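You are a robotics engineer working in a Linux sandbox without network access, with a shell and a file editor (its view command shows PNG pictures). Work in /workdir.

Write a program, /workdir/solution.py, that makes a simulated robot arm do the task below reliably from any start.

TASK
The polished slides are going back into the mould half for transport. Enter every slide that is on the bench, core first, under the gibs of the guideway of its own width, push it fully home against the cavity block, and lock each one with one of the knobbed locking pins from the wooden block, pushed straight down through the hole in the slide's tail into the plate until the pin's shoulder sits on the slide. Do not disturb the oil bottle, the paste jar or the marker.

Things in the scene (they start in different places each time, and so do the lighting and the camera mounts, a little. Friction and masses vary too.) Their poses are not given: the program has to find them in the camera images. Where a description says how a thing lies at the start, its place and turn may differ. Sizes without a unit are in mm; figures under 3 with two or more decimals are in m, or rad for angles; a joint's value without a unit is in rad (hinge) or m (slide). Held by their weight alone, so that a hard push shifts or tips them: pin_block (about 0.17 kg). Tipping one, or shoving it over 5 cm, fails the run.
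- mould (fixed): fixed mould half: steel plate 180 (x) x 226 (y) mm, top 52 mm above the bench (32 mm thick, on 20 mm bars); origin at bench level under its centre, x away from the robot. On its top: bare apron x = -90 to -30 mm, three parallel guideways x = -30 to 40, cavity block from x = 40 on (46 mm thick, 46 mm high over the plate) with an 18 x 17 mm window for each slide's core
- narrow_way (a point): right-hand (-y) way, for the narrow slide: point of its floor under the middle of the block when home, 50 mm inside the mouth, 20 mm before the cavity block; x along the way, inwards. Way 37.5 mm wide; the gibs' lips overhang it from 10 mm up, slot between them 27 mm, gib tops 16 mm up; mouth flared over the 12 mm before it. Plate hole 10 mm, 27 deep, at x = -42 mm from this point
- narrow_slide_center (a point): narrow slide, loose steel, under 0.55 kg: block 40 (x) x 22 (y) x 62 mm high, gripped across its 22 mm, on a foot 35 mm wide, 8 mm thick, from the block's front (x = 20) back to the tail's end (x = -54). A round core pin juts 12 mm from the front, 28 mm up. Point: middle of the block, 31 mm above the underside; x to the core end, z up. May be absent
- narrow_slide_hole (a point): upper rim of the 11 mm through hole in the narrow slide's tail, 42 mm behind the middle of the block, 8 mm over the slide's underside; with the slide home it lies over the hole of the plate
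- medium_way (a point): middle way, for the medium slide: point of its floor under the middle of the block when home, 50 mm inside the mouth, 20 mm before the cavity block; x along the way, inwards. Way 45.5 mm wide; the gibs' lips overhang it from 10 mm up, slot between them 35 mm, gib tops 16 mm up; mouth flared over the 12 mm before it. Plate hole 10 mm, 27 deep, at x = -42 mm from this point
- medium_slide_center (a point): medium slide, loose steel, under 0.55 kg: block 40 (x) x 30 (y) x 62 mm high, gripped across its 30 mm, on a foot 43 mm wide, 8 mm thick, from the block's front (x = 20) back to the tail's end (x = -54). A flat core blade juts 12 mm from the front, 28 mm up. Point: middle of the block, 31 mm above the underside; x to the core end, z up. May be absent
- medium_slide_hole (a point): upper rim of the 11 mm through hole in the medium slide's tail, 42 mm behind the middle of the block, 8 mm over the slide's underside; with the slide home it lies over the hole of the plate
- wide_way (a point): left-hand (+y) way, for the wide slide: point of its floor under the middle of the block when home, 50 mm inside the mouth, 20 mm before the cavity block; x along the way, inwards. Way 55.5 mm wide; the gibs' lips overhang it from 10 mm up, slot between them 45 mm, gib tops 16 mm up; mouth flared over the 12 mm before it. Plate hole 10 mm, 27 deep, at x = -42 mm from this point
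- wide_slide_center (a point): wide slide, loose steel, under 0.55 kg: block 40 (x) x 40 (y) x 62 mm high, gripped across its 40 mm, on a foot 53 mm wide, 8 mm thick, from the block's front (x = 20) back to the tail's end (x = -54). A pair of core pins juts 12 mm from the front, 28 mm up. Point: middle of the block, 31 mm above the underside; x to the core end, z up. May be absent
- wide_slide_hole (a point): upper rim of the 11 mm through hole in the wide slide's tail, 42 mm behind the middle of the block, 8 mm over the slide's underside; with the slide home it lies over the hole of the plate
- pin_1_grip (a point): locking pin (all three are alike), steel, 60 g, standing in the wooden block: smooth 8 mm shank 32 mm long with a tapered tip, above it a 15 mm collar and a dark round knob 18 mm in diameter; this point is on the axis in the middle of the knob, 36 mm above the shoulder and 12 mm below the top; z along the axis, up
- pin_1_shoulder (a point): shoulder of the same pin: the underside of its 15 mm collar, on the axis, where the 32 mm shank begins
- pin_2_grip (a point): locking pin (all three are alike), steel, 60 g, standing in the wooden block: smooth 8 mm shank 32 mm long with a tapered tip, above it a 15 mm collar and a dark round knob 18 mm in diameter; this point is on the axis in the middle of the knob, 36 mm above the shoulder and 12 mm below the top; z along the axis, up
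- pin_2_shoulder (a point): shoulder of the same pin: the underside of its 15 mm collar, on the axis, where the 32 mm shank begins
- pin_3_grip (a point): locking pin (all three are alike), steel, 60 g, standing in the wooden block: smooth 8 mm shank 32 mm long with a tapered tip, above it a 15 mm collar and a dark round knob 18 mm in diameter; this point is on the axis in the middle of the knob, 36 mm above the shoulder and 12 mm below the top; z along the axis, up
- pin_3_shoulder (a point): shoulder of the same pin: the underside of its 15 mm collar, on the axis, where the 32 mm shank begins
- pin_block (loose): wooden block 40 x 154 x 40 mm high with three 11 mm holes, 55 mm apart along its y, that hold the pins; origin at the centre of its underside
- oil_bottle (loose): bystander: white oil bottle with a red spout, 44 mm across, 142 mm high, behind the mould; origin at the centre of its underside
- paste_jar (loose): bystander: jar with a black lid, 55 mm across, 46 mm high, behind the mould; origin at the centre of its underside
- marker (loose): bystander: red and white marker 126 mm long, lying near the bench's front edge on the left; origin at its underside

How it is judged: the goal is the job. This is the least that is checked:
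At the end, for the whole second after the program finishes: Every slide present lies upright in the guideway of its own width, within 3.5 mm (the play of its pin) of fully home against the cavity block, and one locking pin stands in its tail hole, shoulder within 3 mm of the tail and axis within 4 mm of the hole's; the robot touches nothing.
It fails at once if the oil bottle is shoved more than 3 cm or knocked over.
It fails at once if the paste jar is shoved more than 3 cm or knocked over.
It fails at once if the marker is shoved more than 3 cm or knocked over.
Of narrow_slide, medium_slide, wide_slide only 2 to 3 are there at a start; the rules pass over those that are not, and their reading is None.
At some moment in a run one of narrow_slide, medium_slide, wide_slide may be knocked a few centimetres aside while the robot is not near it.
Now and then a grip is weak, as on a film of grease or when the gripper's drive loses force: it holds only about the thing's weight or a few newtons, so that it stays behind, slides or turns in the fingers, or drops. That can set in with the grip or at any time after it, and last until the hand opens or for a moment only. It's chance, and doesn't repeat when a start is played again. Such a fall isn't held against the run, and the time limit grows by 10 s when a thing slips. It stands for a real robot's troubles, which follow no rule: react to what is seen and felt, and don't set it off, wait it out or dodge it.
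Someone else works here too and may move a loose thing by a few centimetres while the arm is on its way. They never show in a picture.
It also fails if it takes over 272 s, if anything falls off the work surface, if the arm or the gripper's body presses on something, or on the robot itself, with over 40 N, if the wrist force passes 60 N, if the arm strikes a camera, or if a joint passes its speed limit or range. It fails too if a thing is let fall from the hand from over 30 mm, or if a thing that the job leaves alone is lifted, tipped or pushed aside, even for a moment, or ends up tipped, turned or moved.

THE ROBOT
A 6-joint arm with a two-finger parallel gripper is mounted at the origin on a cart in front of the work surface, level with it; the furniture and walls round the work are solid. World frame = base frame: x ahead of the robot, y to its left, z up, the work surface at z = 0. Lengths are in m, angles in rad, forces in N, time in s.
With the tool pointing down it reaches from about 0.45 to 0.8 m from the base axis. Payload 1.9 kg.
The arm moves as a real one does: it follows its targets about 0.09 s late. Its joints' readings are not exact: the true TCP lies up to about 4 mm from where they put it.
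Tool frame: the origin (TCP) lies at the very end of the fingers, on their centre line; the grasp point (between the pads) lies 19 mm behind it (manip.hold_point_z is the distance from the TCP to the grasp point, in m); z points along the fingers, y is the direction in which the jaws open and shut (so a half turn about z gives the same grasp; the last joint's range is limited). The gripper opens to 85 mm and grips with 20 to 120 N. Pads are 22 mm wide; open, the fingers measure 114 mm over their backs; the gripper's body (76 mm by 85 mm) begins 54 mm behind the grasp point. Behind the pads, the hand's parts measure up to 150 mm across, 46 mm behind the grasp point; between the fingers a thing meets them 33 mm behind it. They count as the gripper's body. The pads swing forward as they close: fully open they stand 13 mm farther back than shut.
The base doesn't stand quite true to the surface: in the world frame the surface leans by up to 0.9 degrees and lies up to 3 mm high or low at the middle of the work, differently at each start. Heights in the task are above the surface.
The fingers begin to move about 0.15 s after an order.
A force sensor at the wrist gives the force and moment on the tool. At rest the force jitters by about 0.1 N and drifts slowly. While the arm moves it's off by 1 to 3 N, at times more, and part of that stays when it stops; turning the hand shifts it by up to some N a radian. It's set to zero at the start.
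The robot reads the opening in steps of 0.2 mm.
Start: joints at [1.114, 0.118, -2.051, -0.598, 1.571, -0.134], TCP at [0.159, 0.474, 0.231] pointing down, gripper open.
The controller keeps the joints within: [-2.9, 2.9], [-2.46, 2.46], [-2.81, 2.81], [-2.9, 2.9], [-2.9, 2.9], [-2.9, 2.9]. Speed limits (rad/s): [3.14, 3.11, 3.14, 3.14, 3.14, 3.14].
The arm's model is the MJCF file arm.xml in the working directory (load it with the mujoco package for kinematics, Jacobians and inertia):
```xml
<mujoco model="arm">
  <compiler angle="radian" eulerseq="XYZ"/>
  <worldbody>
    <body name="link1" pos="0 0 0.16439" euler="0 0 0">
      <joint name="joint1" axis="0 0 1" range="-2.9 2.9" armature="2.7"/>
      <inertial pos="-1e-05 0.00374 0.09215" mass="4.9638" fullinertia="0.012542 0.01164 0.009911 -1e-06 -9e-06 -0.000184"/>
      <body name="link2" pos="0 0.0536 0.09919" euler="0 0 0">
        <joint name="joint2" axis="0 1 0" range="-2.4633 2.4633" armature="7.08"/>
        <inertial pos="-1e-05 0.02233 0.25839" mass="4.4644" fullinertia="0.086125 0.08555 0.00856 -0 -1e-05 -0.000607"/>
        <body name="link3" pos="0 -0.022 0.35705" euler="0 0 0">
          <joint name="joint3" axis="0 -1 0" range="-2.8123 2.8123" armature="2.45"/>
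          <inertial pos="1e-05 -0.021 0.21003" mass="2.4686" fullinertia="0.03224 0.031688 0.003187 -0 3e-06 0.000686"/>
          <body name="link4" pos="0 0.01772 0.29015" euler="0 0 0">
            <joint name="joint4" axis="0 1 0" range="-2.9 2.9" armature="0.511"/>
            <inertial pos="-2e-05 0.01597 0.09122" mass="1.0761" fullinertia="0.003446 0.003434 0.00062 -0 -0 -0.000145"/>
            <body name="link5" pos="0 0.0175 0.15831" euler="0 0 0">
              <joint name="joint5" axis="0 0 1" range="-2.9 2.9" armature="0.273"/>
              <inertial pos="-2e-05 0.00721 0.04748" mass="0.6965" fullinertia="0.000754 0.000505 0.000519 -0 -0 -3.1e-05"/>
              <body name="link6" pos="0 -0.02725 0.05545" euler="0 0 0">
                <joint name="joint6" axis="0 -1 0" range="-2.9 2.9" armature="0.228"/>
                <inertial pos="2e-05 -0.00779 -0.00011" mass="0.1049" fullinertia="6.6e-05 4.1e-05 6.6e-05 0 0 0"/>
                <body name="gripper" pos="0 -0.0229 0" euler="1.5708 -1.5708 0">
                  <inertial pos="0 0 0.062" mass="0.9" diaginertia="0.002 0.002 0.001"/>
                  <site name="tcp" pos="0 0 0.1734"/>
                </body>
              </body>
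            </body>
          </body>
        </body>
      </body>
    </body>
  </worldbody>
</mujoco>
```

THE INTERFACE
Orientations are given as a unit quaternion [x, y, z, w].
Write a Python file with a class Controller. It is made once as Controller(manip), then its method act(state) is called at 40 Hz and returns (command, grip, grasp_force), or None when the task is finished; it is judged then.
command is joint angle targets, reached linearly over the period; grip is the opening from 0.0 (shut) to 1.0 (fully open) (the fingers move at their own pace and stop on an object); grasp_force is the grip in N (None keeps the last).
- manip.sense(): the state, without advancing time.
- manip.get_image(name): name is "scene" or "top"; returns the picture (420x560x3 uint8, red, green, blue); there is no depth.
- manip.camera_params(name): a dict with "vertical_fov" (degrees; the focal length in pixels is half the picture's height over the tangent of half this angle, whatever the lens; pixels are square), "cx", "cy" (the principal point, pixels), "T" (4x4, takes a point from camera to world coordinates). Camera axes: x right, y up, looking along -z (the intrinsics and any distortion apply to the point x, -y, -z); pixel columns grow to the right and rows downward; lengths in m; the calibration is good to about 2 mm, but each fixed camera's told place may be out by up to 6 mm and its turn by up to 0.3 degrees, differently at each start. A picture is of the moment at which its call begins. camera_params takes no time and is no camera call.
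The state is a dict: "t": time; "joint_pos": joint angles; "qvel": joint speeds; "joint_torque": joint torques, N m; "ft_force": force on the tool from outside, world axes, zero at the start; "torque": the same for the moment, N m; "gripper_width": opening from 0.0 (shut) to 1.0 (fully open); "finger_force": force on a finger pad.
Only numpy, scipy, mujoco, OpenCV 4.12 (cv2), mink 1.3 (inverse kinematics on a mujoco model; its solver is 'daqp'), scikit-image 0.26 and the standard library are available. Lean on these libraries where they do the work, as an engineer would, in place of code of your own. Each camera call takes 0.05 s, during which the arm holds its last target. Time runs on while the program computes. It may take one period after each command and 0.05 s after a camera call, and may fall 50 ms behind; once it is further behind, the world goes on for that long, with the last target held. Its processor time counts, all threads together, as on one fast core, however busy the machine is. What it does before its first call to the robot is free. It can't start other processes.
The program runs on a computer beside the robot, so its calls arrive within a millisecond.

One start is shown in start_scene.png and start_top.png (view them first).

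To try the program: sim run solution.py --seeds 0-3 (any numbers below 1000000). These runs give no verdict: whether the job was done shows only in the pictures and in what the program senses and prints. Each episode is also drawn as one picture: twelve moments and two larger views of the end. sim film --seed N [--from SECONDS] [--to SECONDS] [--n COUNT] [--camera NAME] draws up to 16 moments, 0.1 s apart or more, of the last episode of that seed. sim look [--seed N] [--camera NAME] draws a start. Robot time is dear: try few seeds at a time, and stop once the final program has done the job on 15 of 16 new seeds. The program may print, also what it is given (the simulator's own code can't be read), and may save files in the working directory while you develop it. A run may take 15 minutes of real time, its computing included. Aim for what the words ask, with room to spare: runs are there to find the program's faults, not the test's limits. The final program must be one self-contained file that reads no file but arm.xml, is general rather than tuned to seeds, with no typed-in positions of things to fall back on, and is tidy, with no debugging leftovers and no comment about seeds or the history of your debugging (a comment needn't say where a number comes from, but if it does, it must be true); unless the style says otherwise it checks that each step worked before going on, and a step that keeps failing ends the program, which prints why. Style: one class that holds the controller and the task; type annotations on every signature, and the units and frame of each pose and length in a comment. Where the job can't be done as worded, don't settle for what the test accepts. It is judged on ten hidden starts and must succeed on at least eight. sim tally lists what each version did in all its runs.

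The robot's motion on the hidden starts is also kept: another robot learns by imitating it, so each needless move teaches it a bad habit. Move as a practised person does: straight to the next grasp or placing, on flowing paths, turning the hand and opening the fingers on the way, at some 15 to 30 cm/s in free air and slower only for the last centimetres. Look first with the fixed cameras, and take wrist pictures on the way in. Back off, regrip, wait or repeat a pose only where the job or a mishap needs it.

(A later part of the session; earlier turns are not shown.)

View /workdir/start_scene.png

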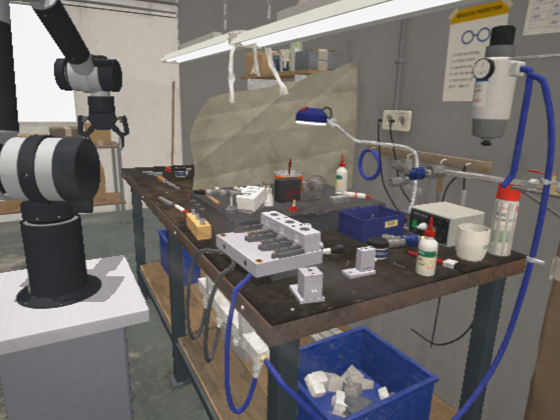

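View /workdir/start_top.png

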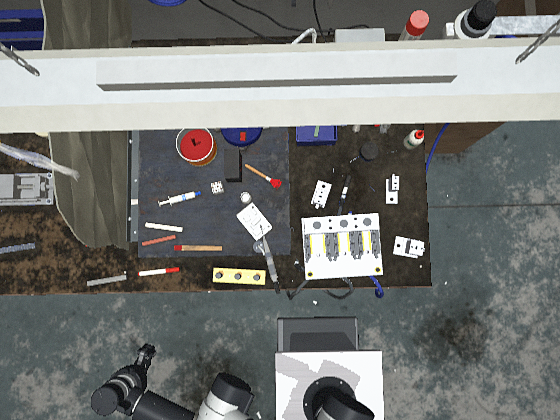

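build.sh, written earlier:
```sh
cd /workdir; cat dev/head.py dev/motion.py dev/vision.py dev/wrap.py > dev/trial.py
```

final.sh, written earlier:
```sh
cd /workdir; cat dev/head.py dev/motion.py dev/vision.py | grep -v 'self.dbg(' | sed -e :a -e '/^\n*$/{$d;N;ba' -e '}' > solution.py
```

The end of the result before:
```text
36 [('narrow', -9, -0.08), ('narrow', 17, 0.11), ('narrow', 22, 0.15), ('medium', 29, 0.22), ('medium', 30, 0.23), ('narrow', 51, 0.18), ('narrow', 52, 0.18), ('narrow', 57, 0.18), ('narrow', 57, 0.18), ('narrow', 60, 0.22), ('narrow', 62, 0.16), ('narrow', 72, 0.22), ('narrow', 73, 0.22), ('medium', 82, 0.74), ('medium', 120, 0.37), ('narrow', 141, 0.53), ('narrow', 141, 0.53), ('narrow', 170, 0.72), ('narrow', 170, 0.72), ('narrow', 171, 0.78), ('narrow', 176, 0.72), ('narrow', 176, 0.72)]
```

```bash
cd /tmp; python - <<'E'
from ed import F
v=F('vision.py'); v.r("if near[1] < CLUTTER_Y:","if near[0] < PIPE_END[0] and near[1] < CLUTTER_Y:"); v.w()
E
cd /workdir; OMP_NUM_THREADS=1 python dev/t5.py; sh dev/final.sh; sh dev/build.sh; sim run solution.py --seeds 204-207
```

```text
36 [('narrow', -9, -0.08), ('narrow', 17, 0.11), ('narrow', 22, 0.15), ('medium', 29, 0.22), ('medium', 30, 0.23), ('narrow', 51, 0.18), ('narrow', 52, 0.18), ('narrow', 57, 0.18), ('narrow', 57, 0.18), ('narrow', 60, 0.22), ('narrow', 62, 0.16), ('narrow', 72, 0.22), ('narrow', 73, 0.22), ('medium', 82, 0.74), ('medium', 120, 0.37), ('narrow', 141, 0.53), ('narrow', 141, 0.53), ('narrow', 170, 0.72), ('narrow', 170, 0.72), ('narrow', 171, 0.78), ('narrow', 176, 0.72), ('narrow', 176, 0.72)]
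seed 204: ran (55.71 s, 0.76 s of it while the program computed)
  peaks (forces smoothed over 0.04 s; joint_speed as a share of its limit): {'wrist_N': 29.99, 'joint_speed': 0.47}; upsets: ['narrow_slide knocked at 23.1 s']
  printed:
    done: wide, medium, narrow home and locked
seed 205: ran (8.37 s, 1.57 s of it while the program computed)
  peaks (forces smoothed over 0.04 s; joint_speed as a share of its limit): {'wrist_N': 1.56, 'joint_speed': 0.22}; upsets: ['narrow_slide was moved 21 mm at 2.7 s']
  printed:
    4.6 s, entering the narrow slide: it is not standing anywhere near
    4.9 s, entering the narrow slide: it is not standing anywhere near
    5.3 s, entering the narrow slide: it is not standing anywhere near
    5.7 s, entering the narrow slide: it is not standing anywhere near
    6.0 s, entering the narrow slide: it is not standing anywhere near
    stopped: entering the narrow slide failed 5 times
seed 206: ran (54.58 s, 0.51 s of it while the program computed)
  peaks (forces smoothed over 0.04 s; joint_speed as a share of its limit): {'wrist_N': 33.9, 'joint_speed': 0.66}; upsets: ['narrow_slide was moved 22 mm at 11.3 s']
  printed:
    done: wide, medium, narrow home and locked
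seed 207: ran (55.62 s, 0.64 s of it while the program computed)
  peaks (forces smoothed over 0.04 s; joint_speed as a share of its limit): {'wrist_N': 33.7, 'joint_speed': 0.42}; upsets: ['narrow_slide was moved 16 mm at 11.9 s', 'medium_slide knocked at 46.2 s']
  printed:
    done: wide, medium, narrow home and locked
seed 204 drawn, picture: /workdir/pics/film_56_204.png
seed 205 drawn, picture: /workdir/pics/film_56_205.png
seed 206 drawn, picture: /workdir/pics/film_56_206.png
seed 207 drawn, picture: /workdir/pics/film_56_207.png
4 run
```

```bash
cd /workdir; sed -i "s/a\[0\] in('survey','level','inway')/a[0] in('x',)/" dev/wrap.py; sh dev/build.sh; sim run dev/trial.py --seeds 205 | head -30; k=$(ls -t logs | head -1 | cut -c1-6); python - <<E
import sys; sys.path.insert(0,'dev')
from common import *
d=readlog('$k'); p=d['cams'][0]['top']
cv2.imwrite('pics/a.png',np.hstack([rect(x[2],p,.03,.45,.9,-.3,.2,.001) for x in d['pic'][:4]])[...,::-1])
E
```

View /workdir/pics/a.png

```text
seed 205: ran (8.39 s, 1.59 s of it while the program computed)
  peaks (forces smoothed over 0.04 s; joint_speed as a share of its limit): {'wrist_N': 1.56, 'joint_speed': 0.22}; upsets: ['narrow_slide was moved 21 mm at 2.7 s']
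  printed:
    log 388956
       [0.0] [('medium', 296, 0.81), ('narrow', 165, 0.78), ('medium', 63, 0.4)]
       [0.0] survey {'mould': array([ 0.456, -0.069,  0.   , -0.086]), 'block': array([ 0.381,  0.283,  0.   , -0.089]), 'medium': array([ 0.478, -0.267,  0.   ,  3.994]), 'narrow': array([0.6  , 0.019, 0.   , 4.574])} [ 3.448 -0.568  0.     0.   ]
       [0.0] shift narrow 0.04 0.07 [ 0.012 -0.002  0.     0.   ]
       [3.1] look narrow 135 0 18
       [3.4] follow narrow [-71.769 -74.082   0.    645.521] 0.102 0.986
       [4.6] inway (array([ 0.411, -0.13 ,  0.052, -0.089]), -30.84680652618408, -5.720872955940978)
       [4.6] level (array([ 0.532, -0.045,  0.   ,  0.898]), 88.963134765625, 0.3018896207405304) (0.098,)
       [4.6] level (array([ 0.527, -0.063,  0.052,  4.963]), 66.74893188476562, 0.24427008104135028) (0.098,)
       [4.6] level (array([ 0.525, -0.037,  0.068,  1.166]), 83.61643981933594, 0.29278352693306775) (0.098,)
       [4.6] level (array([ 0.521, -0.067,  0.098,  4.631]), 71.04417419433594, 0.27261140954780805) (0.098,)
       [4.6] again [(array([ 0.521, -0.067,  0.098,  4.631]), 71.04417419433594, 0.27261140954780805)]
    4.6 s, entering the narrow slide: it is not standing anywhere near
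       [5.0] inway (array([ 0.411, -0.13 ,  0.052, -0.089]), -30.822459697723385, -5.658116630120169)
       [5.0] level (array([ 0.532, -0.045,  0.   ,  0.898]), 89.09417724609375, 0.30255920991202123) (0.098,)
       [5.0] level (array([ 0.527, -0.063,  0.052,  4.965]), 66.15910339355469, 0.2420157402300268) (0.098,)
       [5.0] level (array([ 0.525, -0.037,  0.068,  1.164]), 83.47622680664062, 0.29228304417093876) (0.098,)
       [5.0] level (array([ 0.521, -0.067,  0.098,  4.631]), 71.18449401855469, 0.27353592425395934) (0.098,)
       [5.0] again [(array([ 0.521, -0.067,  0.098,  4.631]), 71.18449401855469, 0.27353592425395934)]
    5.0 s, entering the narrow slide: it is not standing anywhere near
       [5.3] inway (array([ 0.411, -0.13 ,  0.052, -0.089]), -31.091943740844723, -5.672371247331934)
       [5.3] level (array([ 0.532, -0.045,  0.   ,  0.897]), 88.80892944335938, 0.301162241907011) (0.098,)
       [5.3] level (array([ 0.527, -0.063,  0.052,  4.964]), 66.49502563476562, 0.2430980793929861) (0.098,)
       [5.3] level (array([ 0.525, -0.037,  0.068,  1.166]), 83.51985168457031, 0.29197159190874244) (0.098,)
       [5.3] level (array([ 0.521, -0.067,  0.098,  4.632]), 70.55735778808594, 0.2708196957861001) (0.098,)
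       [5.3] again [(array([ 0.521, -0.067,  0.098,  4.632]), 70.55735778808594, 0.2708196957861001)]
    5.3 s, entering the narrow slide: it is not standing anywhere near
```

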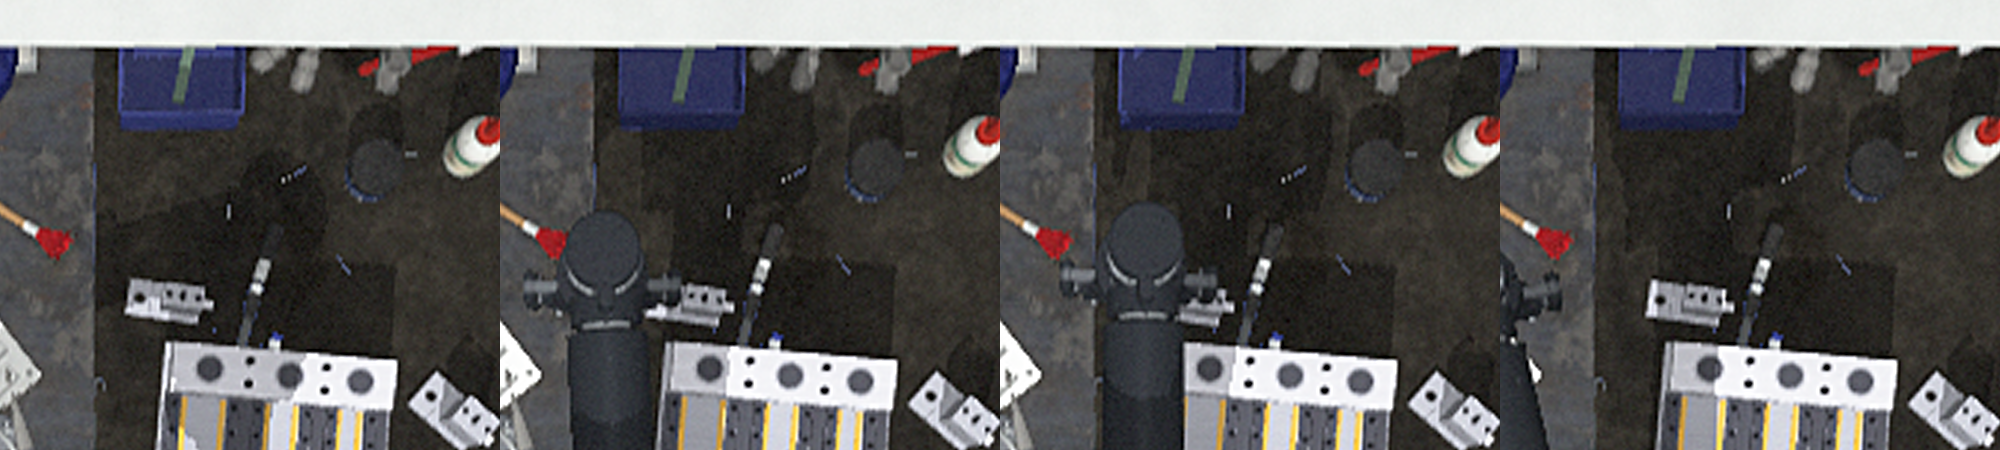

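```bash
cd /tmp; cat > e11.py <<'E'
from ed import F
v=F('vision.py')
v.fn('_view','''
    def _view(self, name: str, picture: Array, usable: Array, level: float = 0.0) -> View:
        """A top picture and its usable pixels, made ready for finding the named loose thing
        standing at the given level (m)."""
        if name == "block":
            wood = self._wood(picture)
            return wood, np.minimum(wood, 0.2), usable
        for other in [*WIDTH] if level else [*WIDTH, "mould"]:
            if other != name and other in self.poses and other not in self.unsure:
                usable = usable & ~self._silhouette(self.shapes[other], self.poses[other], 1)
        return self._steel(picture), self.background, usable
''')
v.r('''        ranges = [(0.7 * background - 0.05, background + 0.08), (0.65, 1), (0.3, 0.8), (0, 0.45)]
''','''        unchanged = 0.7 * background - 0.05, 1.3 * background + 0.05    # shadows come and go
        ranges = unchanged, (0.65, 1), (0.3, 0.8), (0, 0.45)
''')
v.r('''        now, _, usable = self._view(name, picture, self._uncovered(self.state["joint_pos"]))
''','''        level = self.poses[name][2]
        now, _, usable = self._view(name, picture, self._uncovered(self.state["joint_pos"]), level)
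''')
v.r("self._view(name, earlier, usable & was_usable)","self._view(name, earlier, usable & was_usable, level)")
v.r("        view = self._view(name, picture, usable)\n","        view = self._view(name, picture, usable, near[2])\n")
v.r('''        view = self._view(name, picture, self._uncovered(self.state["joint_pos"]))
        shape = self._loose_shape(name)
''','''        usable = self._uncovered(self.state["joint_pos"])
        view, shape = self._view(name, picture, usable, PLATE_TOP), self._loose_shape(name)
''')
v.r('''                fit = self._match(view, shape, np.r_[near[:2], level, 0], 0.10,
                                  self.poses["mould"][3] + np.arange(0, 2 * np.pi, np.pi / 10))
''','''                fit = self._match(self._view(name, picture, usable, level), shape,
                                  np.r_[near[:2], level, 0], 0.10,
                                  self.poses["mould"][3] + np.arange(0, 2 * np.pi, np.pi / 10))
''')
v.r("picture, view[2]","picture, usable")
v.w()
E
python e11.py; cd /workdir; sh dev/final.sh; sh dev/build.sh; awk 'length>100' solution.py; OMP_NUM_THREADS=1 python dev/t4.py | awk '{for(i=1;i<=NF;i++) if($i=="same") printf "%s ",$(i+1)}'; OMP_NUM_THREADS=1 python dev/t5.py
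cat > dev/t6.py <<'E'
# find-again and follow on every stored picture in which a slide on the bench is in sight
from t4 import *
import copy
rng=np.random.default_rng(0); n=0; bad=0
for f in sorted(glob.glob('logs/*.pkl')):
    k=os.path.basename(f)[:-4]
    if not readlog(k)['pic']: continue
    c,d=make(k); c._make_way=lambda *a: iter(())
    P=[x for x in d['pic'] if x[1]=='top' and x[4]]
    for (t,_,im,st,po),nxt in zip(P,P[1:]+P[-1:]):
        c.state=st; c.manip.get_image=lambda _: im
        for name in c.loose:
            true=nxt[4].get(name)
            if true is None or true[2] or po[name][2]: continue
            if c._uncovered(st['joint_pos'])[c._silhouette(c.shapes[name],true,1)].mean()<.99: continue
            res=[]
            for how in ('again','follow'):
                c.poses={a:b.copy() for a,b in po.items()}; c.poses[name]=true+np.r_[rng.uniform(-.03,.03,2),0,rng.uniform(-.3,.3)]; c.unsure={name}
                try: ok=(list(c._find_again(name)) or True) if how=='again' else c._follow(name,im)
                except RuntimeError: ok=False
                e=c.poses[name]-true; e[3]=(e[3]+np.pi)%(2*np.pi)-np.pi
                n+=1
                if not ok or abs(e[:3]).max()>.002 or abs(e[3])>.04: bad+=1; print(k,t,name,how,ok,e*1e3)
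print(n,bad)
E
OMP_NUM_THREADS=1 python dev/t6.py
```

```text
0.0 0.0 0.0 0.0004 0.0 0.0 0.0 0.0 0.0 0.0 0.0 0.0002 0.0 0.0 0.0 0.0 0.0 0.0 0.0 0.0 0.0 0.0 0.0 0.0 0.0 37 [('narrow', -11, -0.11), ('narrow', 16, 0.11), ('narrow', 17, 0.11), ('medium', 25, 0.2), ('medium', 25, 0.19), ('narrow', 51, 0.18), ('narrow', 52, 0.18), ('narrow', 57, 0.18), ('narrow', 58, 0.18), ('narrow', 60, 0.22), ('narrow', 62, 0.16), ('medium', 63, 0.4), ('narrow', 72, 0.22), ('narrow', 73, 0.22), ('narrow', 82, 0.74), ('medium', 120, 0.37), ('narrow', 141, 0.53), ('narrow', 141, 0.53), ('narrow', 165, 0.78), ('narrow', 170, 0.72), ('narrow', 170, 0.72), ('narrow', 171, 0.78)]
385319 17.7833 narrow again True [  76.2    7.1    0.  -596.3]
385319 17.7833 narrow follow True [  76.2    7.1    0.  -594.6]
387785 15.5167 wide again True [-31.  -13.4   0.  107.6]
387785 15.5167 wide follow True [-31.  -13.4   0.  107.6]
387785 16.2667 wide again True [-31.  -13.4   0.  108.1]
387785 16.2667 wide follow True [-31.  -13.4   0.  108.1]
388956 4.625 narrow again True [ -2.  -20.8   0.  -14.2]
388956 4.625 narrow follow True [ -2.  -20.8   0.  -15.6]
388956 4.9833 narrow again True [ -2.1 -20.8   0.  -14.4]
388956 4.9833 narrow follow True [ -2.1 -20.8   0.  -15.9]
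388956 5.35 narrow again True [ -2.  -20.8   0.  -15.6]
388956 5.35 narrow follow True [ -2.1 -20.8   0.  -16.1]
388956 5.7167 narrow again True [ -2.1 -20.8   0.  -14.6]
388956 5.7167 narrow follow True [ -2.1 -20.8   0.  -16.3]
388956 6.075 narrow again True [ -2.  -20.8   0.  -15.7]
388956 6.075 narrow follow True [ -2.1 -20.8   0.  -16.7]
394937 8.1583 narrow again True [ -0.1 -17.9   0.   -1.8]
394937 8.1583 narrow follow True [ -0.1 -17.9   0.   -1.8]
398252 3.425 narrow again True [-12.7  21.6   0.    2.5]
398252 3.425 narrow follow True [-12.7  21.6   0.    2.7]
430489 16.4417 wide again False [ 18.4  -2.9   0.  226.1]
430489 16.4417 wide follow False [   6.1   17.4    0.  -187.6]
252 22
```

```bash
cd /workdir; cat > dev/t7.py <<'E'
exec(open('dev/t5.py').read().split('out=[]')[0].replace("; exec(src)","; src=src.replace('(f[3], round(f[1]), round(f[2], 2))','(f[3], round(f[1]), round(f[2], 2),f[0].round(3).tolist(),[x[0][:2].round(3).tolist() for x in self.fixtures[3:]])'); exec(src)"))
exec('out=[]'+open('dev/t5.py').read().split('out=[]')[1].split('print(')[0])
for f in sorted(out,key=lambda f:f[1])[:22]: print(f)
d=readlog('430489'); p=d['cams'][0]['top']
cv2.imwrite('pics/a.png',np.hstack([rect(x[2],p,.03,.45,.9,-.4,.1,.001) for x in d['pic'] if x[1]=='top' and (x[0]<.01 or 15<x[0]<17)])[...,::-1])
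E
OMP_NUM_THREADS=1 python dev/t7.py
```

View /workdir/pics/a.png

```text
('narrow', -11, -0.11, [0.744, -0.284, 0.0, 2.841], [[0.742, -0.184], [0.724, -0.263]])
('narrow', 16, 0.11, [0.755, -0.275, 0.0, 2.803], [[0.759, -0.145], [0.737, -0.258]])
('narrow', 17, 0.11, [0.734, -0.226, 0.0, 2.214], [[0.707, -0.141], [0.731, -0.227]])
('medium', 25, 0.2, [0.758, -0.294, 0.0, 2.558], [[0.737, -0.156], [0.739, -0.274]])
('medium', 25, 0.19, [0.758, -0.294, 0.0, 2.56], [[0.737, -0.156], [0.739, -0.274]])
('narrow', 51, 0.18, [0.428, 0.174, 0.0, 3.484], [[0.724, -0.15], [0.737, -0.258]])
('narrow', 52, 0.18, [0.429, 0.174, 0.0, 3.483], [[0.724, -0.153], [0.737, -0.258]])
('narrow', 57, 0.18, [0.429, 0.172, 0.0, 3.49], [[0.715, -0.16], [0.777, -0.276]])
('narrow', 58, 0.18, [0.429, 0.173, 0.0, 3.48], [[0.715, -0.16], [0.777, -0.276]])
('narrow', 60, 0.22, [0.426, 0.174, 0.0, 3.477], [[0.74, -0.112], [0.76, -0.252]])
('narrow', 62, 0.16, [0.423, 0.166, 0.0, 3.453], [[0.722, -0.13], [0.78, -0.263]])
('medium', 63, 0.4, [0.75, -0.274, 0.0, 2.491], [[0.728, -0.172], [0.748, -0.268]])
('narrow', 72, 0.22, [0.431, 0.175, 0.0, 3.484], [[0.715, -0.18], [0.788, -0.254]])
('narrow', 73, 0.22, [0.431, 0.175, 0.0, 3.484], [[0.715, -0.18], [0.788, -0.257]])
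('narrow', 82, 0.74, [0.771, -0.274, 0.0, 2.837], [[0.754, -0.18], [0.764, -0.274]])
('medium', 120, 0.37, [0.391, 0.183, 0.0, 4.782], [[0.723, -0.175], [0.788, -0.254]])
('narrow', 141, 0.53, [0.589, -0.012, 0.0, 0.725], [[0.737, -0.156], [0.739, -0.274]])
('narrow', 141, 0.53, [0.589, -0.012, 0.0, 0.725], [[0.737, -0.156], [0.739, -0.274]])
('narrow', 165, 0.78, [0.6, 0.019, 0.0, 4.574], [[0.728, -0.172], [0.748, -0.268]])
('narrow', 170, 0.72, [0.709, -0.007, 0.0, 0.262], [[0.764, -0.135], [0.805, -0.242]])
('narrow', 170, 0.72, [0.709, -0.007, 0.0, 0.262], [[0.764, -0.135], [0.805, -0.242]])
('narrow', 171, 0.78, [0.502, -0.226, 0.0, 0.848], [[0.748, -0.104], [0.753, -0.26]])
```

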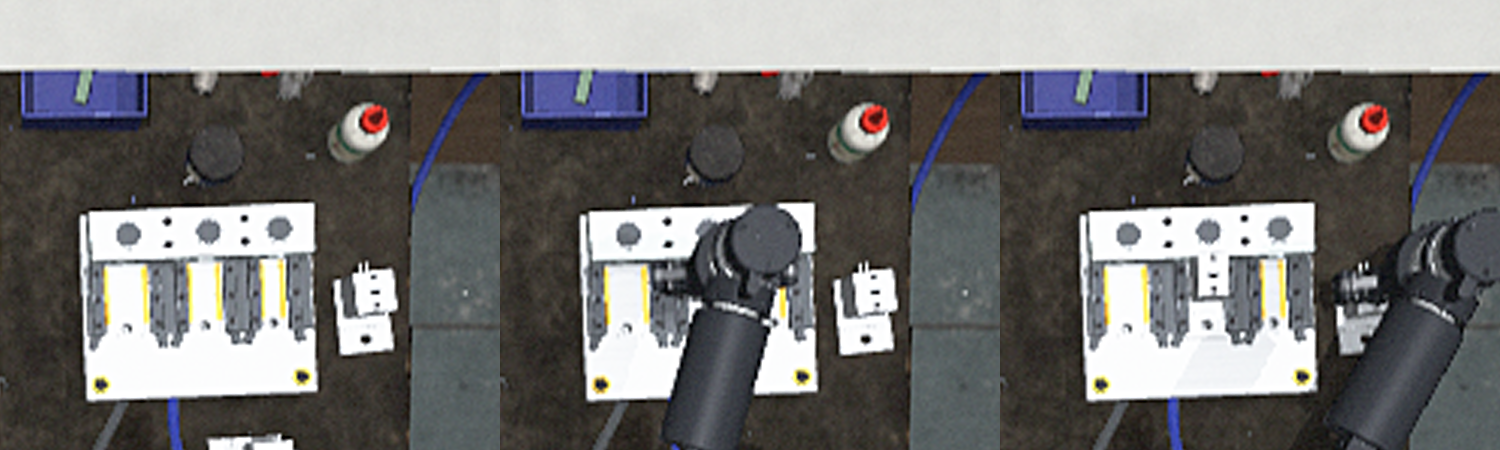

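```bash
cd /tmp; python - <<'E'
from ed import F
v=F('vision.py'); v.r("if near[0] < PIPE_END[0] and near[1] < CLUTTER_Y:","if near[1] < CLUTTER_Y:")
v.r('''            if evidence > 90 and share > 0.4 and name not in self.loose:
''','''            free = pose[1] < CLUTTER_Y and self._clearance(pose[None, :3], name) > 0.010
            if free and evidence > 90 and share > 0.4 and name not in self.loose:
''')
v.w()
E
cd /workdir; sh dev/final.sh; sh dev/build.sh; OMP_NUM_THREADS=1 python dev/t4.py | cut -c1-7,45- ; sim run solution.py --seeds 205
```

```text
371411  same 0.0 [('medium', True), ('narrow', True)] 0.56
385058  same 0.0 [('wide', True), ('narrow', True)] 0.43
385319 ame 0.0 [('wide', True), ('medium', True), ('narrow', True)] 0.54
387785  same 0.0004 [('wide', True), ('narrow', True), ('medium', False)] 0.55
387829 ame 0.0 [('wide', True), ('medium', True), ('narrow', True)] 0.67
388956 ame 0.0 [('medium', True), ('narrow', False)] 0.53
394937 1] same 0.0 [('medium', True), ('narrow', True)] 0.43
395005  same 0.0 [('medium', True), ('wide', True), ('narrow', True)] 0.7
395833 ame 0.0 [('wide', True), ('narrow', True)] 0.42
396295 ame 0.0 [('wide', False), ('medium', True), ('narrow', True)] 0.67
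398252 ame 0.0 [('wide', True), ('medium', True), ('narrow', False)] 0.55
401147  same 0.0002 [('narrow', True), ('medium', False), ('wide', True)] 0.56
402014 ame 0.0 [('medium', True), ('wide', True)] 0.59
408000  same 0.0 [('wide', True), ('medium', True), ('narrow', True)] 0.58
409878  same 0.0 [('medium', True), ('wide', True)] 0.56
411240  same 0.0 [('wide', True), ('medium', True)] 0.45
412208 ame 0.0 [('wide', True), ('medium', True), ('narrow', True)] 0.68
419137 ame 0.0 [('wide', True), ('medium', True)] 0.54
423255 ame 0.0 [('medium', True), ('wide', True), ('narrow', True)] 0.54
424505  same 0.0 [('wide', False), ('narrow', True), ('medium', True)] 0.66
430489 ame 0.0 [('wide', True), ('medium', True)] 0.57
431972  same 0.0 [('medium', False), ('narrow', True), ('wide', True)] 0.57
433858 ame 0.0 [('wide', True), ('narrow', True), ('medium', True)] 0.58
436967  same 0.0 [('wide', True), ('medium', True), ('narrow', True)] 0.57
438003  same 0.0 [('wide', True), ('narrow', True)] 0.42
[-0.1 -
seed 205: ran (44.4 s, 0.57 s of it while the program computed)
  peaks (forces smoothed over 0.04 s; joint_speed as a share of its limit): {'wrist_N': 35.15, 'joint_speed': 0.59}; upsets: ['narrow_slide was moved 21 mm at 2.7 s', 'narrow_slide knocked at 25.5 s']
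  printed:
    done: medium, narrow home and locked
seed 205 drawn, picture: /workdir/pics/film_58_205.png
1 run
```

```bash
cd /workdir; time sim look --seed 300 --camera top; ls -t pics | head -2
```

```text
picture: /workdir/pics/look_9.png
look_9.png
film_58_205.png

real	0m2.752s
user	0m0.027s
sys	0m0.005s
```

```bash
cd /workdir; mkdir -p data/looks; for s in $(seq 300 331); do f=$(sim look --seed $s --camera top | sed 's/picture: //'); cp $f data/looks/$s.png; done
cat > dev/t8.py <<'E'
exec(open('dev/t5.py').read().split('out=[]')[0])
from scipy.optimize import least_squares
out=[]
Controller.dbg=lambda s,*a: isinstance(a[0],list) and out.extend(a[0])
d=readlog('424505'); p0=d['cams'][0]['top']; ref=d['pic'][0][2]
sift=cv2.SIFT_create(); k0,d0=sift.detectAndCompute(ref,None); tiles=[]
for f in sorted(glob.glob('data/looks/*.png')):
    im=cv2.imread(f)[...,::-1].copy()
    if im.shape[0]!=420: im=cv2.resize(im,(560,420),interpolation=cv2.INTER_AREA)
    # approximate camera: bench features matched to a picture whose camera is known
    k1,d1=sift.detectAndCompute(im,None)
    m=[a for a,b in cv2.BFMatcher().knnMatch(d0,d1,k=2) if a.distance<.75*b.distance]
    A=np.array([k0[a.queryIdx].pt for a in m]); B=np.array([k1[a.trainIdx].pt for a in m]); ok=(A[:,1]>130)&(A[:,1]<300)&(A[:,0]<440); A,B=A[ok],B[ok]
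    fo=210/np.tan(np.radians(p0['vertical_fov'])/2); T=p0['T']
    r=np.c_[(A[:,0]-p0['cx'])/fo,-(A[:,1]-p0['cy'])/fo,-np.ones(len(A))]@T[:3,:3].T; X=T[:3,3]+r*((.03-T[2,3])/r[:,2:])
    def cam(v):
        U=T.copy(); U[:3,:3]=Rotation.from_rotvec(v[:3]).as_matrix()@T[:3,:3]; U[:3,3]+=v[3:]; return dict(p0,T=U)
    v=least_squares(lambda v:np.r_[(proj(cam(v),X)-B).ravel(),v*40],np.zeros(6),loss='soft_l1').x
    v=least_squares(lambda v:np.r_[(proj(cam(v),X)-B).ravel(),v*40],v,loss='cauchy').x; p=cam(v)
    class M:
        hold_point_z=.019
        def sense(_): return d['log'][0]
        def camera_params(_,n): return p
        def get_image(_,n): return im
    out.clear(); c=Controller(M())
    try: c._survey()
    except RuntimeError as e: print('ERR',e)
    plans=[]
    for n in c.loose:
        try: plans.append('ok' if c._plan_grasp(n,c.poses[n]) else (c._plan_shift(n) and 'shift'))
        except RuntimeError as e: plans.append(str(e))
    print(f[-7:-4],c.loose,plans,len(c.fixtures)-3,np.sqrt(np.diag(c.spread))[:2].round(4),out)
    t=rect(im,p,.03,.3,.85,-.36,.14,.002); cv2.putText(t,f[-7:-4]+' '+''.join(n[0] for n in c.loose),(3,15),0,.55,(0,255,0),2); tiles.append(t)
cv2.imwrite('pics/a.png',np.vstack([np.hstack(tiles[i:i+8]) for i in range(0,32,8)])[...,::-1])
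E
OMP_NUM_THREADS=1 python dev/t8.py
```

View /workdir/pics/a.png

```text
300 ['medium', 'narrow'] ['ok', 'ok'] 1 [0.0045 0.0016] [('medium', 193, 0.6), ('wide', 54, 0.36), ('narrow', 136, 0.5)]
301 ['medium', 'narrow'] ['ok', 'ok'] 2 [0.0017 0.0012] [('medium', 271, 0.81), ('narrow', 178, 0.74)]
302 ['medium', 'wide'] ['ok', 'shift'] 2 [0.0017 0.0012] [('wide', 337, 0.87), ('medium', 287, 0.88), ('medium', 28, 0.23)]
303 ['medium', 'wide', 'narrow'] ['ok', 'ok', 'ok'] 2 [0.0045 0.0012] [('wide', 264, 0.69), ('medium', 233, 0.74), ('narrow', 141, 0.57)]
ERR the mould is not to be seen
304 [] [] -3 [0.0045 0.004 ] []
305 ['wide', 'medium', 'narrow'] ['ok', 'ok', 'ok'] 2 [0.0017 0.0012] [('wide', 351, 0.86), ('medium', 288, 0.84), ('narrow', 216, 0.83)]
306 ['medium', 'narrow', 'wide'] ['ok', 'ok', 'ok'] 2 [0.0017 0.0012] [('wide', 330, 0.83), ('medium', 284, 0.88), ('narrow', 235, 0.84)]
307 ['wide', 'narrow'] ['ok', 'ok'] 2 [0.0017 0.0016] [('wide', 275, 0.74), ('narrow', 168, 0.66), ('wide', 57, 0.6)]
308 ['wide', 'medium', 'narrow'] ['shift', 'ok', 'ok'] 2 [0.0017 0.0012] [('wide', 292, 0.79), ('medium', 233, 0.72), ('narrow', 193, 0.69), ('medium', 74, 0.67), ('narrow', 36, 0.57)]
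309 ['medium', 'narrow'] ['ok', 'ok'] 2 [0.0017 0.0012] [('medium', 245, 0.82), ('narrow', 176, 0.74), ('narrow', 48, 0.19)]
310 ['narrow', 'wide'] ['ok', 'ok'] 2 [0.0017 0.0012] [('wide', 312, 0.78), ('narrow', 209, 0.8)]
311 ['medium', 'wide'] ['ok', 'ok'] 2 [0.0017 0.0012] [('wide', 274, 0.84), ('medium', 247, 0.86)]
312 ['wide', 'medium'] ['ok', 'ok'] 2 [0.0017 0.0012] [('wide', 332, 0.8), ('medium', 236, 0.73)]
313 ['medium', 'narrow', 'wide'] ['ok', 'ok', 'ok'] 2 [0.0017 0.0012] [('wide', 342, 0.79), ('medium', 241, 0.82), ('narrow', 196, 0.79)]
314 ['medium', 'wide'] ['ok', 'ok'] 2 [0.0017 0.0012] [('wide', 359, 0.88), ('medium', 291, 0.88)]
315 ['medium', 'wide', 'narrow'] ['ok', 'ok', 'ok'] 2 [0.0017 0.0012] [('wide', 322, 0.8), ('medium', 267, 0.83), ('narrow', 174, 0.74)]
316 ['wide', 'narrow'] ['ok', 'ok'] 2 [0.0045 0.004 ] [('wide', 251, 0.7), ('narrow', 157, 0.51), ('narrow', 139, 0.54)]
317 ['wide', 'narrow'] ['ok', 'ok'] 2 [0.0017 0.0012] [('wide', 332, 0.85), ('narrow', 215, 0.8)]
ERR the block is not to be seen
318 [] [] -3 [0.0045 0.004 ] []
319 ['wide', 'medium', 'narrow'] ['ok', 'ok', 'ok'] 1 [0.0045 0.0016] [('wide', 80, 0.6), ('wide', 224, 0.63), ('medium', 162, 0.57), ('narrow', 120, 0.53), ('narrow', 63, 0.26)]
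320 ['wide', 'narrow'] ['shift', 'ok'] 2 [0.0017 0.0012] [('wide', 339, 0.88), ('narrow', 219, 0.86), ('medium', 29, 0.22)]
321 ['wide', 'narrow', 'medium'] ['ok', 'ok', 'ok'] 2 [0.0017 0.0012] [('wide', 362, 0.9), ('medium', 243, 0.8), ('narrow', 233, 0.86), ('narrow', 84, 0.66)]
ERR only 0 of the slides can be seen
322 [] [] 2 [0.0045 0.004 ] [('medium', 119, 0.34), ('narrow', 41, 0.32)]
323 ['wide', 'narrow'] ['shift', 'ok'] 2 [0.0045 0.0016] [('wide', 223, 0.66), ('medium', 42, 0.38), ('wide', 132, 0.47), ('narrow', 115, 0.5)]
324 ['narrow', 'medium'] ['ok', 'ok'] 2 [0.0017 0.0012] [('medium', 277, 0.87), ('narrow', 243, 0.87), ('narrow', -14, -0.11)]
325 ['wide', 'medium', 'narrow'] ['ok', 'ok', 'ok'] 2 [0.0017 0.0012] [('wide', 333, 0.83), ('medium', 227, 0.75), ('narrow', 191, 0.74), ('narrow', 192, 0.74)]
326 ['wide', 'narrow', 'medium'] ['ok', 'ok', 'ok'] 2 [0.0017 0.0012] [('wide', 338, 0.86), ('medium', 239, 0.71), ('narrow', 204, 0.78)]
ERR the mould is not to be seen
327 [] [] -3 [0.0045 0.004 ] []
328 ['narrow', 'medium'] ['ok', 'shift'] 2 [0.0017 0.0012] [('medium', 249, 0.76), ('narrow', 213, 0.81)]
329 ['wide', 'medium'] ['ok', 'shift'] 2 [0.0017 0.0012] [('wide', 319, 0.85), ('medium', 252, 0.75), ('narrow', 10, 0.08)]
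ERR the block is not to be seen
330 [] [] -3 [0.0045 0.004 ] []
331 ['narrow', 'medium', 'wide'] ['ok', 'ok', 'ok'] 2 [0.0017 0.0016] [('wide', 276, 0.68), ('medium', 267, 0.72), ('narrow', 198, 0.76), ('narrow', 41, 0.63)]
```

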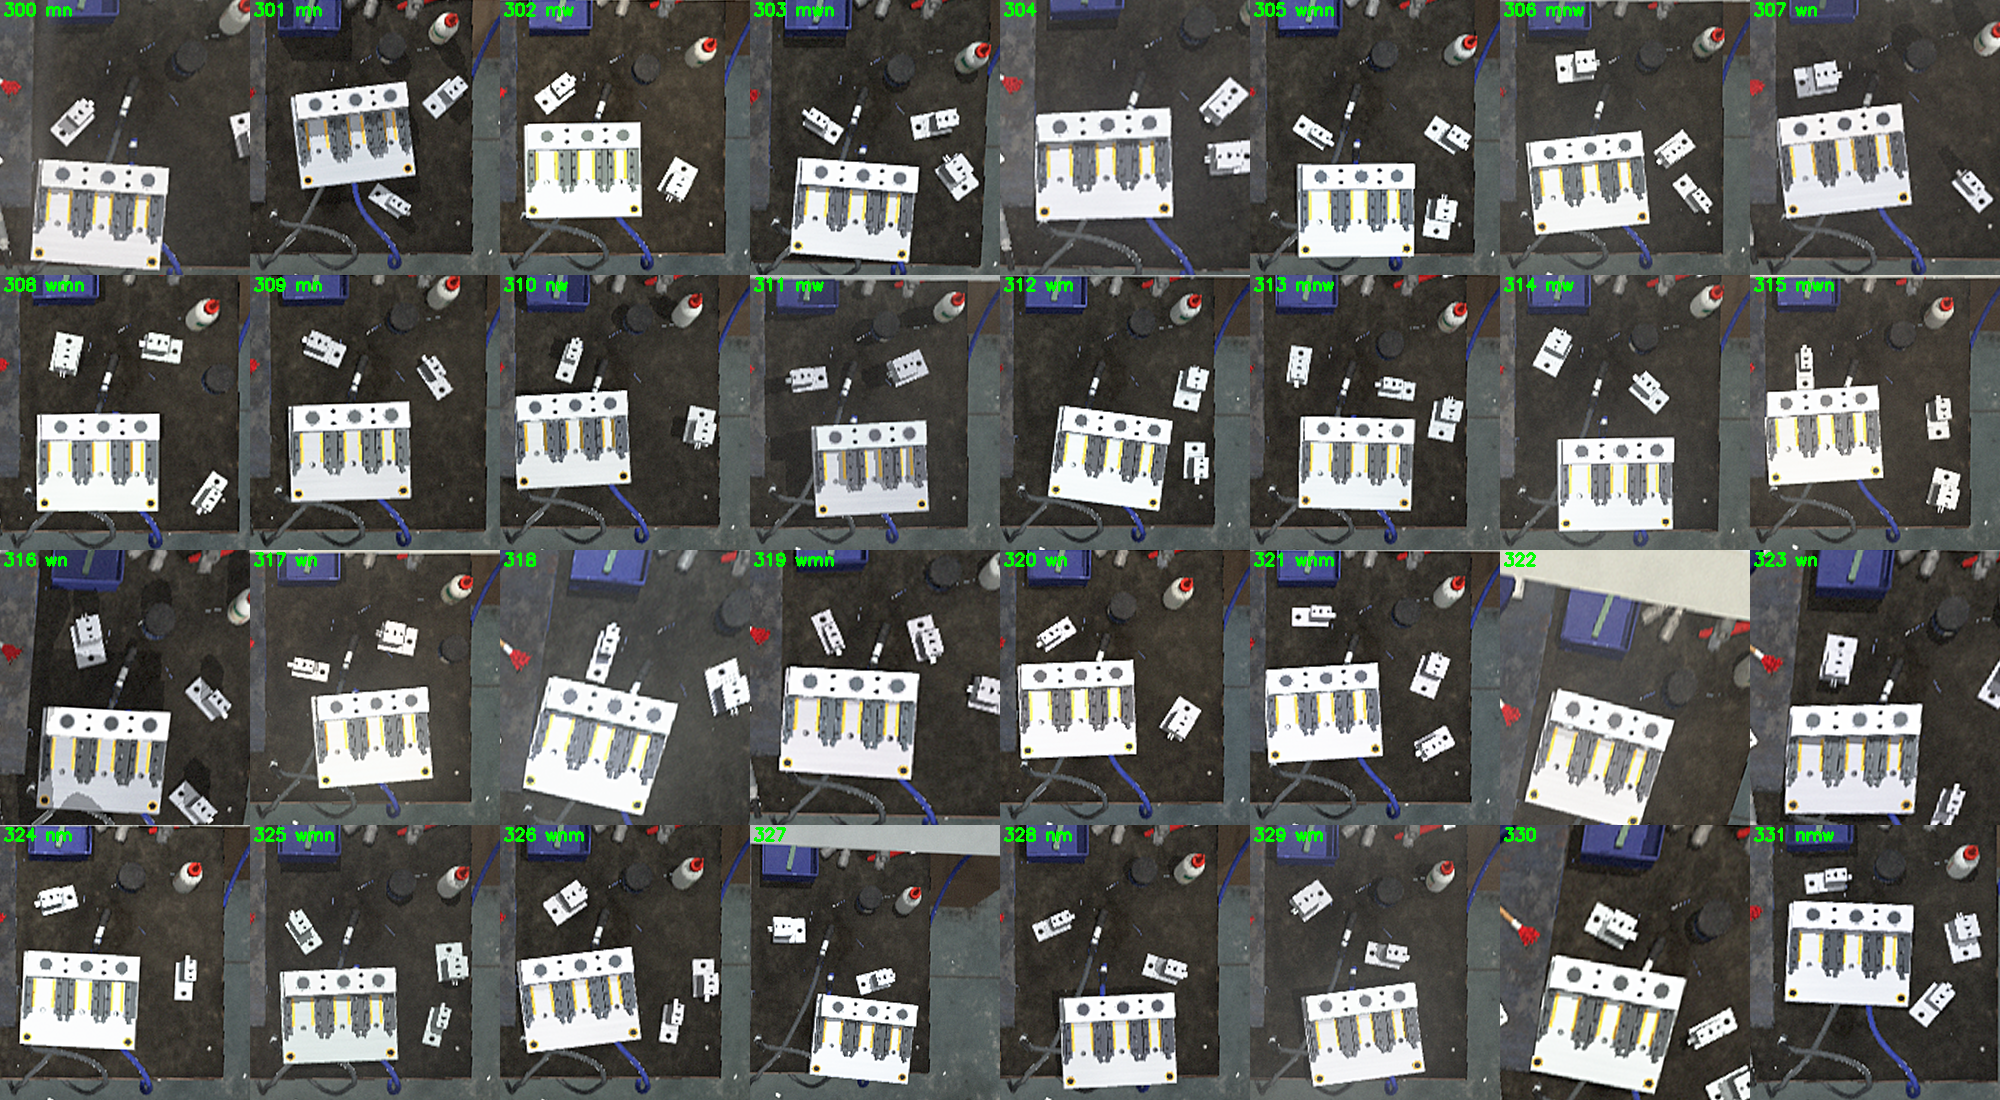

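```bash
cd /workdir; python - <<'E'
s=open('dev/t8.py').read()
s=s.replace("sift=cv2.SIFT_create();","G=lambda i: cv2.createCLAHE(3,(8,8)).apply(cv2.cvtColor(i,cv2.COLOR_RGB2GRAY)); sift=cv2.SIFT_create(contrastThreshold=.02);").replace("detectAndCompute(ref,","detectAndCompute(G(ref),").replace("detectAndCompute(im,","detectAndCompute(G(im),")
s=s.replace("A,B=A[ok],B[ok]","ok&=A[:,0]<300; ok&=np.linalg.norm(A-B,axis=1)<70; A,B=A[ok],B[ok]; ok=cv2.estimateAffinePartial2D(A,B,ransacReprojThreshold=2)[1].ravel()>0; A,B=A[ok],B[ok]")
s=s.replace("(.03-T[2,3])","(.04-T[2,3])").replace("v*40","v*60")
open('dev/t8.py','w').write(s)
E
OMP_NUM_THREADS=1 python dev/t8.py
```

View /workdir/pics/a.png

```text
300 ['medium', 'narrow'] ['ok', 'ok'] 2 [0.0017 0.0012] [('medium', 258, 0.8), ('narrow', 205, 0.73)]
301 ['medium', 'narrow'] ['ok', 'ok'] 2 [0.0017 0.0012] [('medium', 269, 0.81), ('narrow', 176, 0.74)]
302 ['wide', 'medium'] ['shift', 'ok'] 2 [0.0017 0.0012] [('wide', 339, 0.88), ('medium', 283, 0.86), ('medium', 7, 0.05)]
303 ['medium', 'wide', 'narrow'] ['ok', 'ok', 'ok'] 2 [0.0017 0.0012] [('wide', 287, 0.73), ('medium', 249, 0.79), ('narrow', 170, 0.7)]
304 ['medium', 'wide'] ['ok', 'ok'] 2 [0.0017 0.0012] [('wide', 311, 0.84), ('medium', 263, 0.88)]
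305 ['wide', 'medium', 'narrow'] ['ok', 'ok', 'shift'] 2 [0.0017 0.0012] [('wide', 344, 0.84), ('medium', 285, 0.83), ('narrow', 215, 0.83)]
306 ['medium', 'narrow', 'wide'] ['ok', 'ok', 'ok'] 2 [0.0017 0.0012] [('wide', 329, 0.83), ('medium', 281, 0.88), ('narrow', 234, 0.83)]
307 ['narrow', 'wide'] ['ok', 'ok'] 2 [0.0017 0.0012] [('wide', 320, 0.85), ('narrow', 229, 0.89), ('narrow', 27, 0.2)]
308 ['wide', 'narrow', 'medium'] ['shift', 'ok', 'shift'] 2 [0.0017 0.0012] [('wide', 312, 0.84), ('medium', 268, 0.81), ('narrow', 234, 0.84), ('narrow', 33, 0.23)]
309 ['medium', 'narrow'] ['ok', 'ok'] 2 [0.0017 0.0012] [('medium', 268, 0.89), ('narrow', 198, 0.84)]
310 ['narrow', 'wide'] ['ok', 'ok'] 2 [0.0017 0.0012] [('wide', 314, 0.78), ('narrow', 209, 0.8)]
311 ['medium', 'wide'] ['ok', 'ok'] 2 [0.0017 0.0012] [('wide', 293, 0.9), ('medium', 259, 0.9)]
312 ['wide', 'medium'] ['ok', 'ok'] 2 [0.0017 0.0012] [('wide', 351, 0.85), ('medium', 252, 0.78)]
313 ['narrow', 'medium', 'wide'] ['ok', 'ok', 'ok'] 2 [0.0017 0.0012] [('wide', 355, 0.83), ('medium', 249, 0.85), ('narrow', 211, 0.85)]
314 ['medium', 'wide'] ['ok', 'ok'] 2 [0.0017 0.0012] [('wide', 362, 0.89), ('medium', 295, 0.89)]
315 ['medium', 'wide', 'narrow'] ['ok', 'ok', 'ok'] 2 [0.0017 0.0012] [('wide', 321, 0.8), ('medium', 267, 0.82), ('narrow', 174, 0.74)]
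316 ['narrow', 'wide', 'medium'] ['ok', 'ok', 'ok'] 2 [0.0017 0.0012] [('wide', 277, 0.77), ('medium', 237, 0.77), ('narrow', 205, 0.79), ('narrow', 55, 0.4)]
317 ['wide', 'narrow'] ['ok', 'ok'] 2 [0.0017 0.0012] [('wide', 332, 0.85), ('narrow', 216, 0.81)]
318 ['wide', 'narrow'] ['ok', 'ok'] 2 [0.0017 0.0012] [('wide', 332, 0.82), ('narrow', 220, 0.73)]
319 ['wide', 'medium', 'narrow'] ['ok', 'ok', 'ok'] 2 [0.0017 0.0012] [('wide', 304, 0.83), ('medium', 230, 0.81), ('narrow', 178, 0.79)]
320 ['wide', 'narrow'] ['shift', 'ok'] 2 [0.0017 0.0012] [('wide', 337, 0.87), ('narrow', 216, 0.84), ('medium', 25, 0.19)]
321 ['wide', 'narrow', 'medium'] ['ok', 'ok', 'ok'] 2 [0.0017 0.0012] [('wide', 362, 0.9), ('medium', 242, 0.79), ('narrow', 234, 0.86), ('narrow', 84, 0.66)]
322 ['medium', 'wide'] ['ok', 'ok'] 2 [0.0017 0.0012] [('wide', 351, 0.81), ('medium', 291, 0.83)]
323 ['wide', 'medium', 'narrow'] ['shift', 'ok', 'ok'] 2 [0.0017 0.0012] [('wide', 273, 0.8), ('medium', 195, 0.69), ('narrow', 142, 0.62)]
324 ['narrow', 'medium'] ['ok', 'ok'] 2 [0.0017 0.0012] [('medium', 276, 0.86), ('narrow', 242, 0.87), ('narrow', -19, -0.15)]
325 ['wide', 'medium', 'narrow'] ['ok', 'ok', 'ok'] 2 [0.0017 0.0012] [('wide', 333, 0.83), ('medium', 226, 0.75), ('narrow', 191, 0.74), ('narrow', 192, 0.74)]
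326 ['wide', 'narrow', 'medium'] ['ok', 'ok', 'ok'] 2 [0.0017 0.0012] [('wide', 336, 0.86), ('medium', 239, 0.71), ('narrow', 203, 0.78)]
327 ['wide', 'medium'] ['ok', 'shift'] 2 [0.0017 0.0012] [('wide', 303, 0.81), ('medium', 239, 0.75)]
328 ['narrow', 'medium'] ['ok', 'shift'] 2 [0.0017 0.0012] [('medium', 256, 0.79), ('narrow', 218, 0.83)]
329 ['wide', 'medium'] ['ok', 'ok'] 2 [0.0017 0.0012] [('wide', 340, 0.91), ('medium', 259, 0.77), ('narrow', 28, 0.23)]
330 ['narrow', 'medium', 'wide'] ['ok', 'ok', 'ok'] 2 [0.0017 0.0012] [('wide', 320, 0.72), ('medium', 245, 0.78), ('narrow', 226, 0.85)]
331 ['medium', 'wide', 'narrow'] ['ok', 'ok', 'shift'] 2 [0.0017 0.0012] [('wide', 340, 0.83), ('medium', 310, 0.9), ('narrow', 215, 0.82), ('narrow', 27, 0.2)]
```

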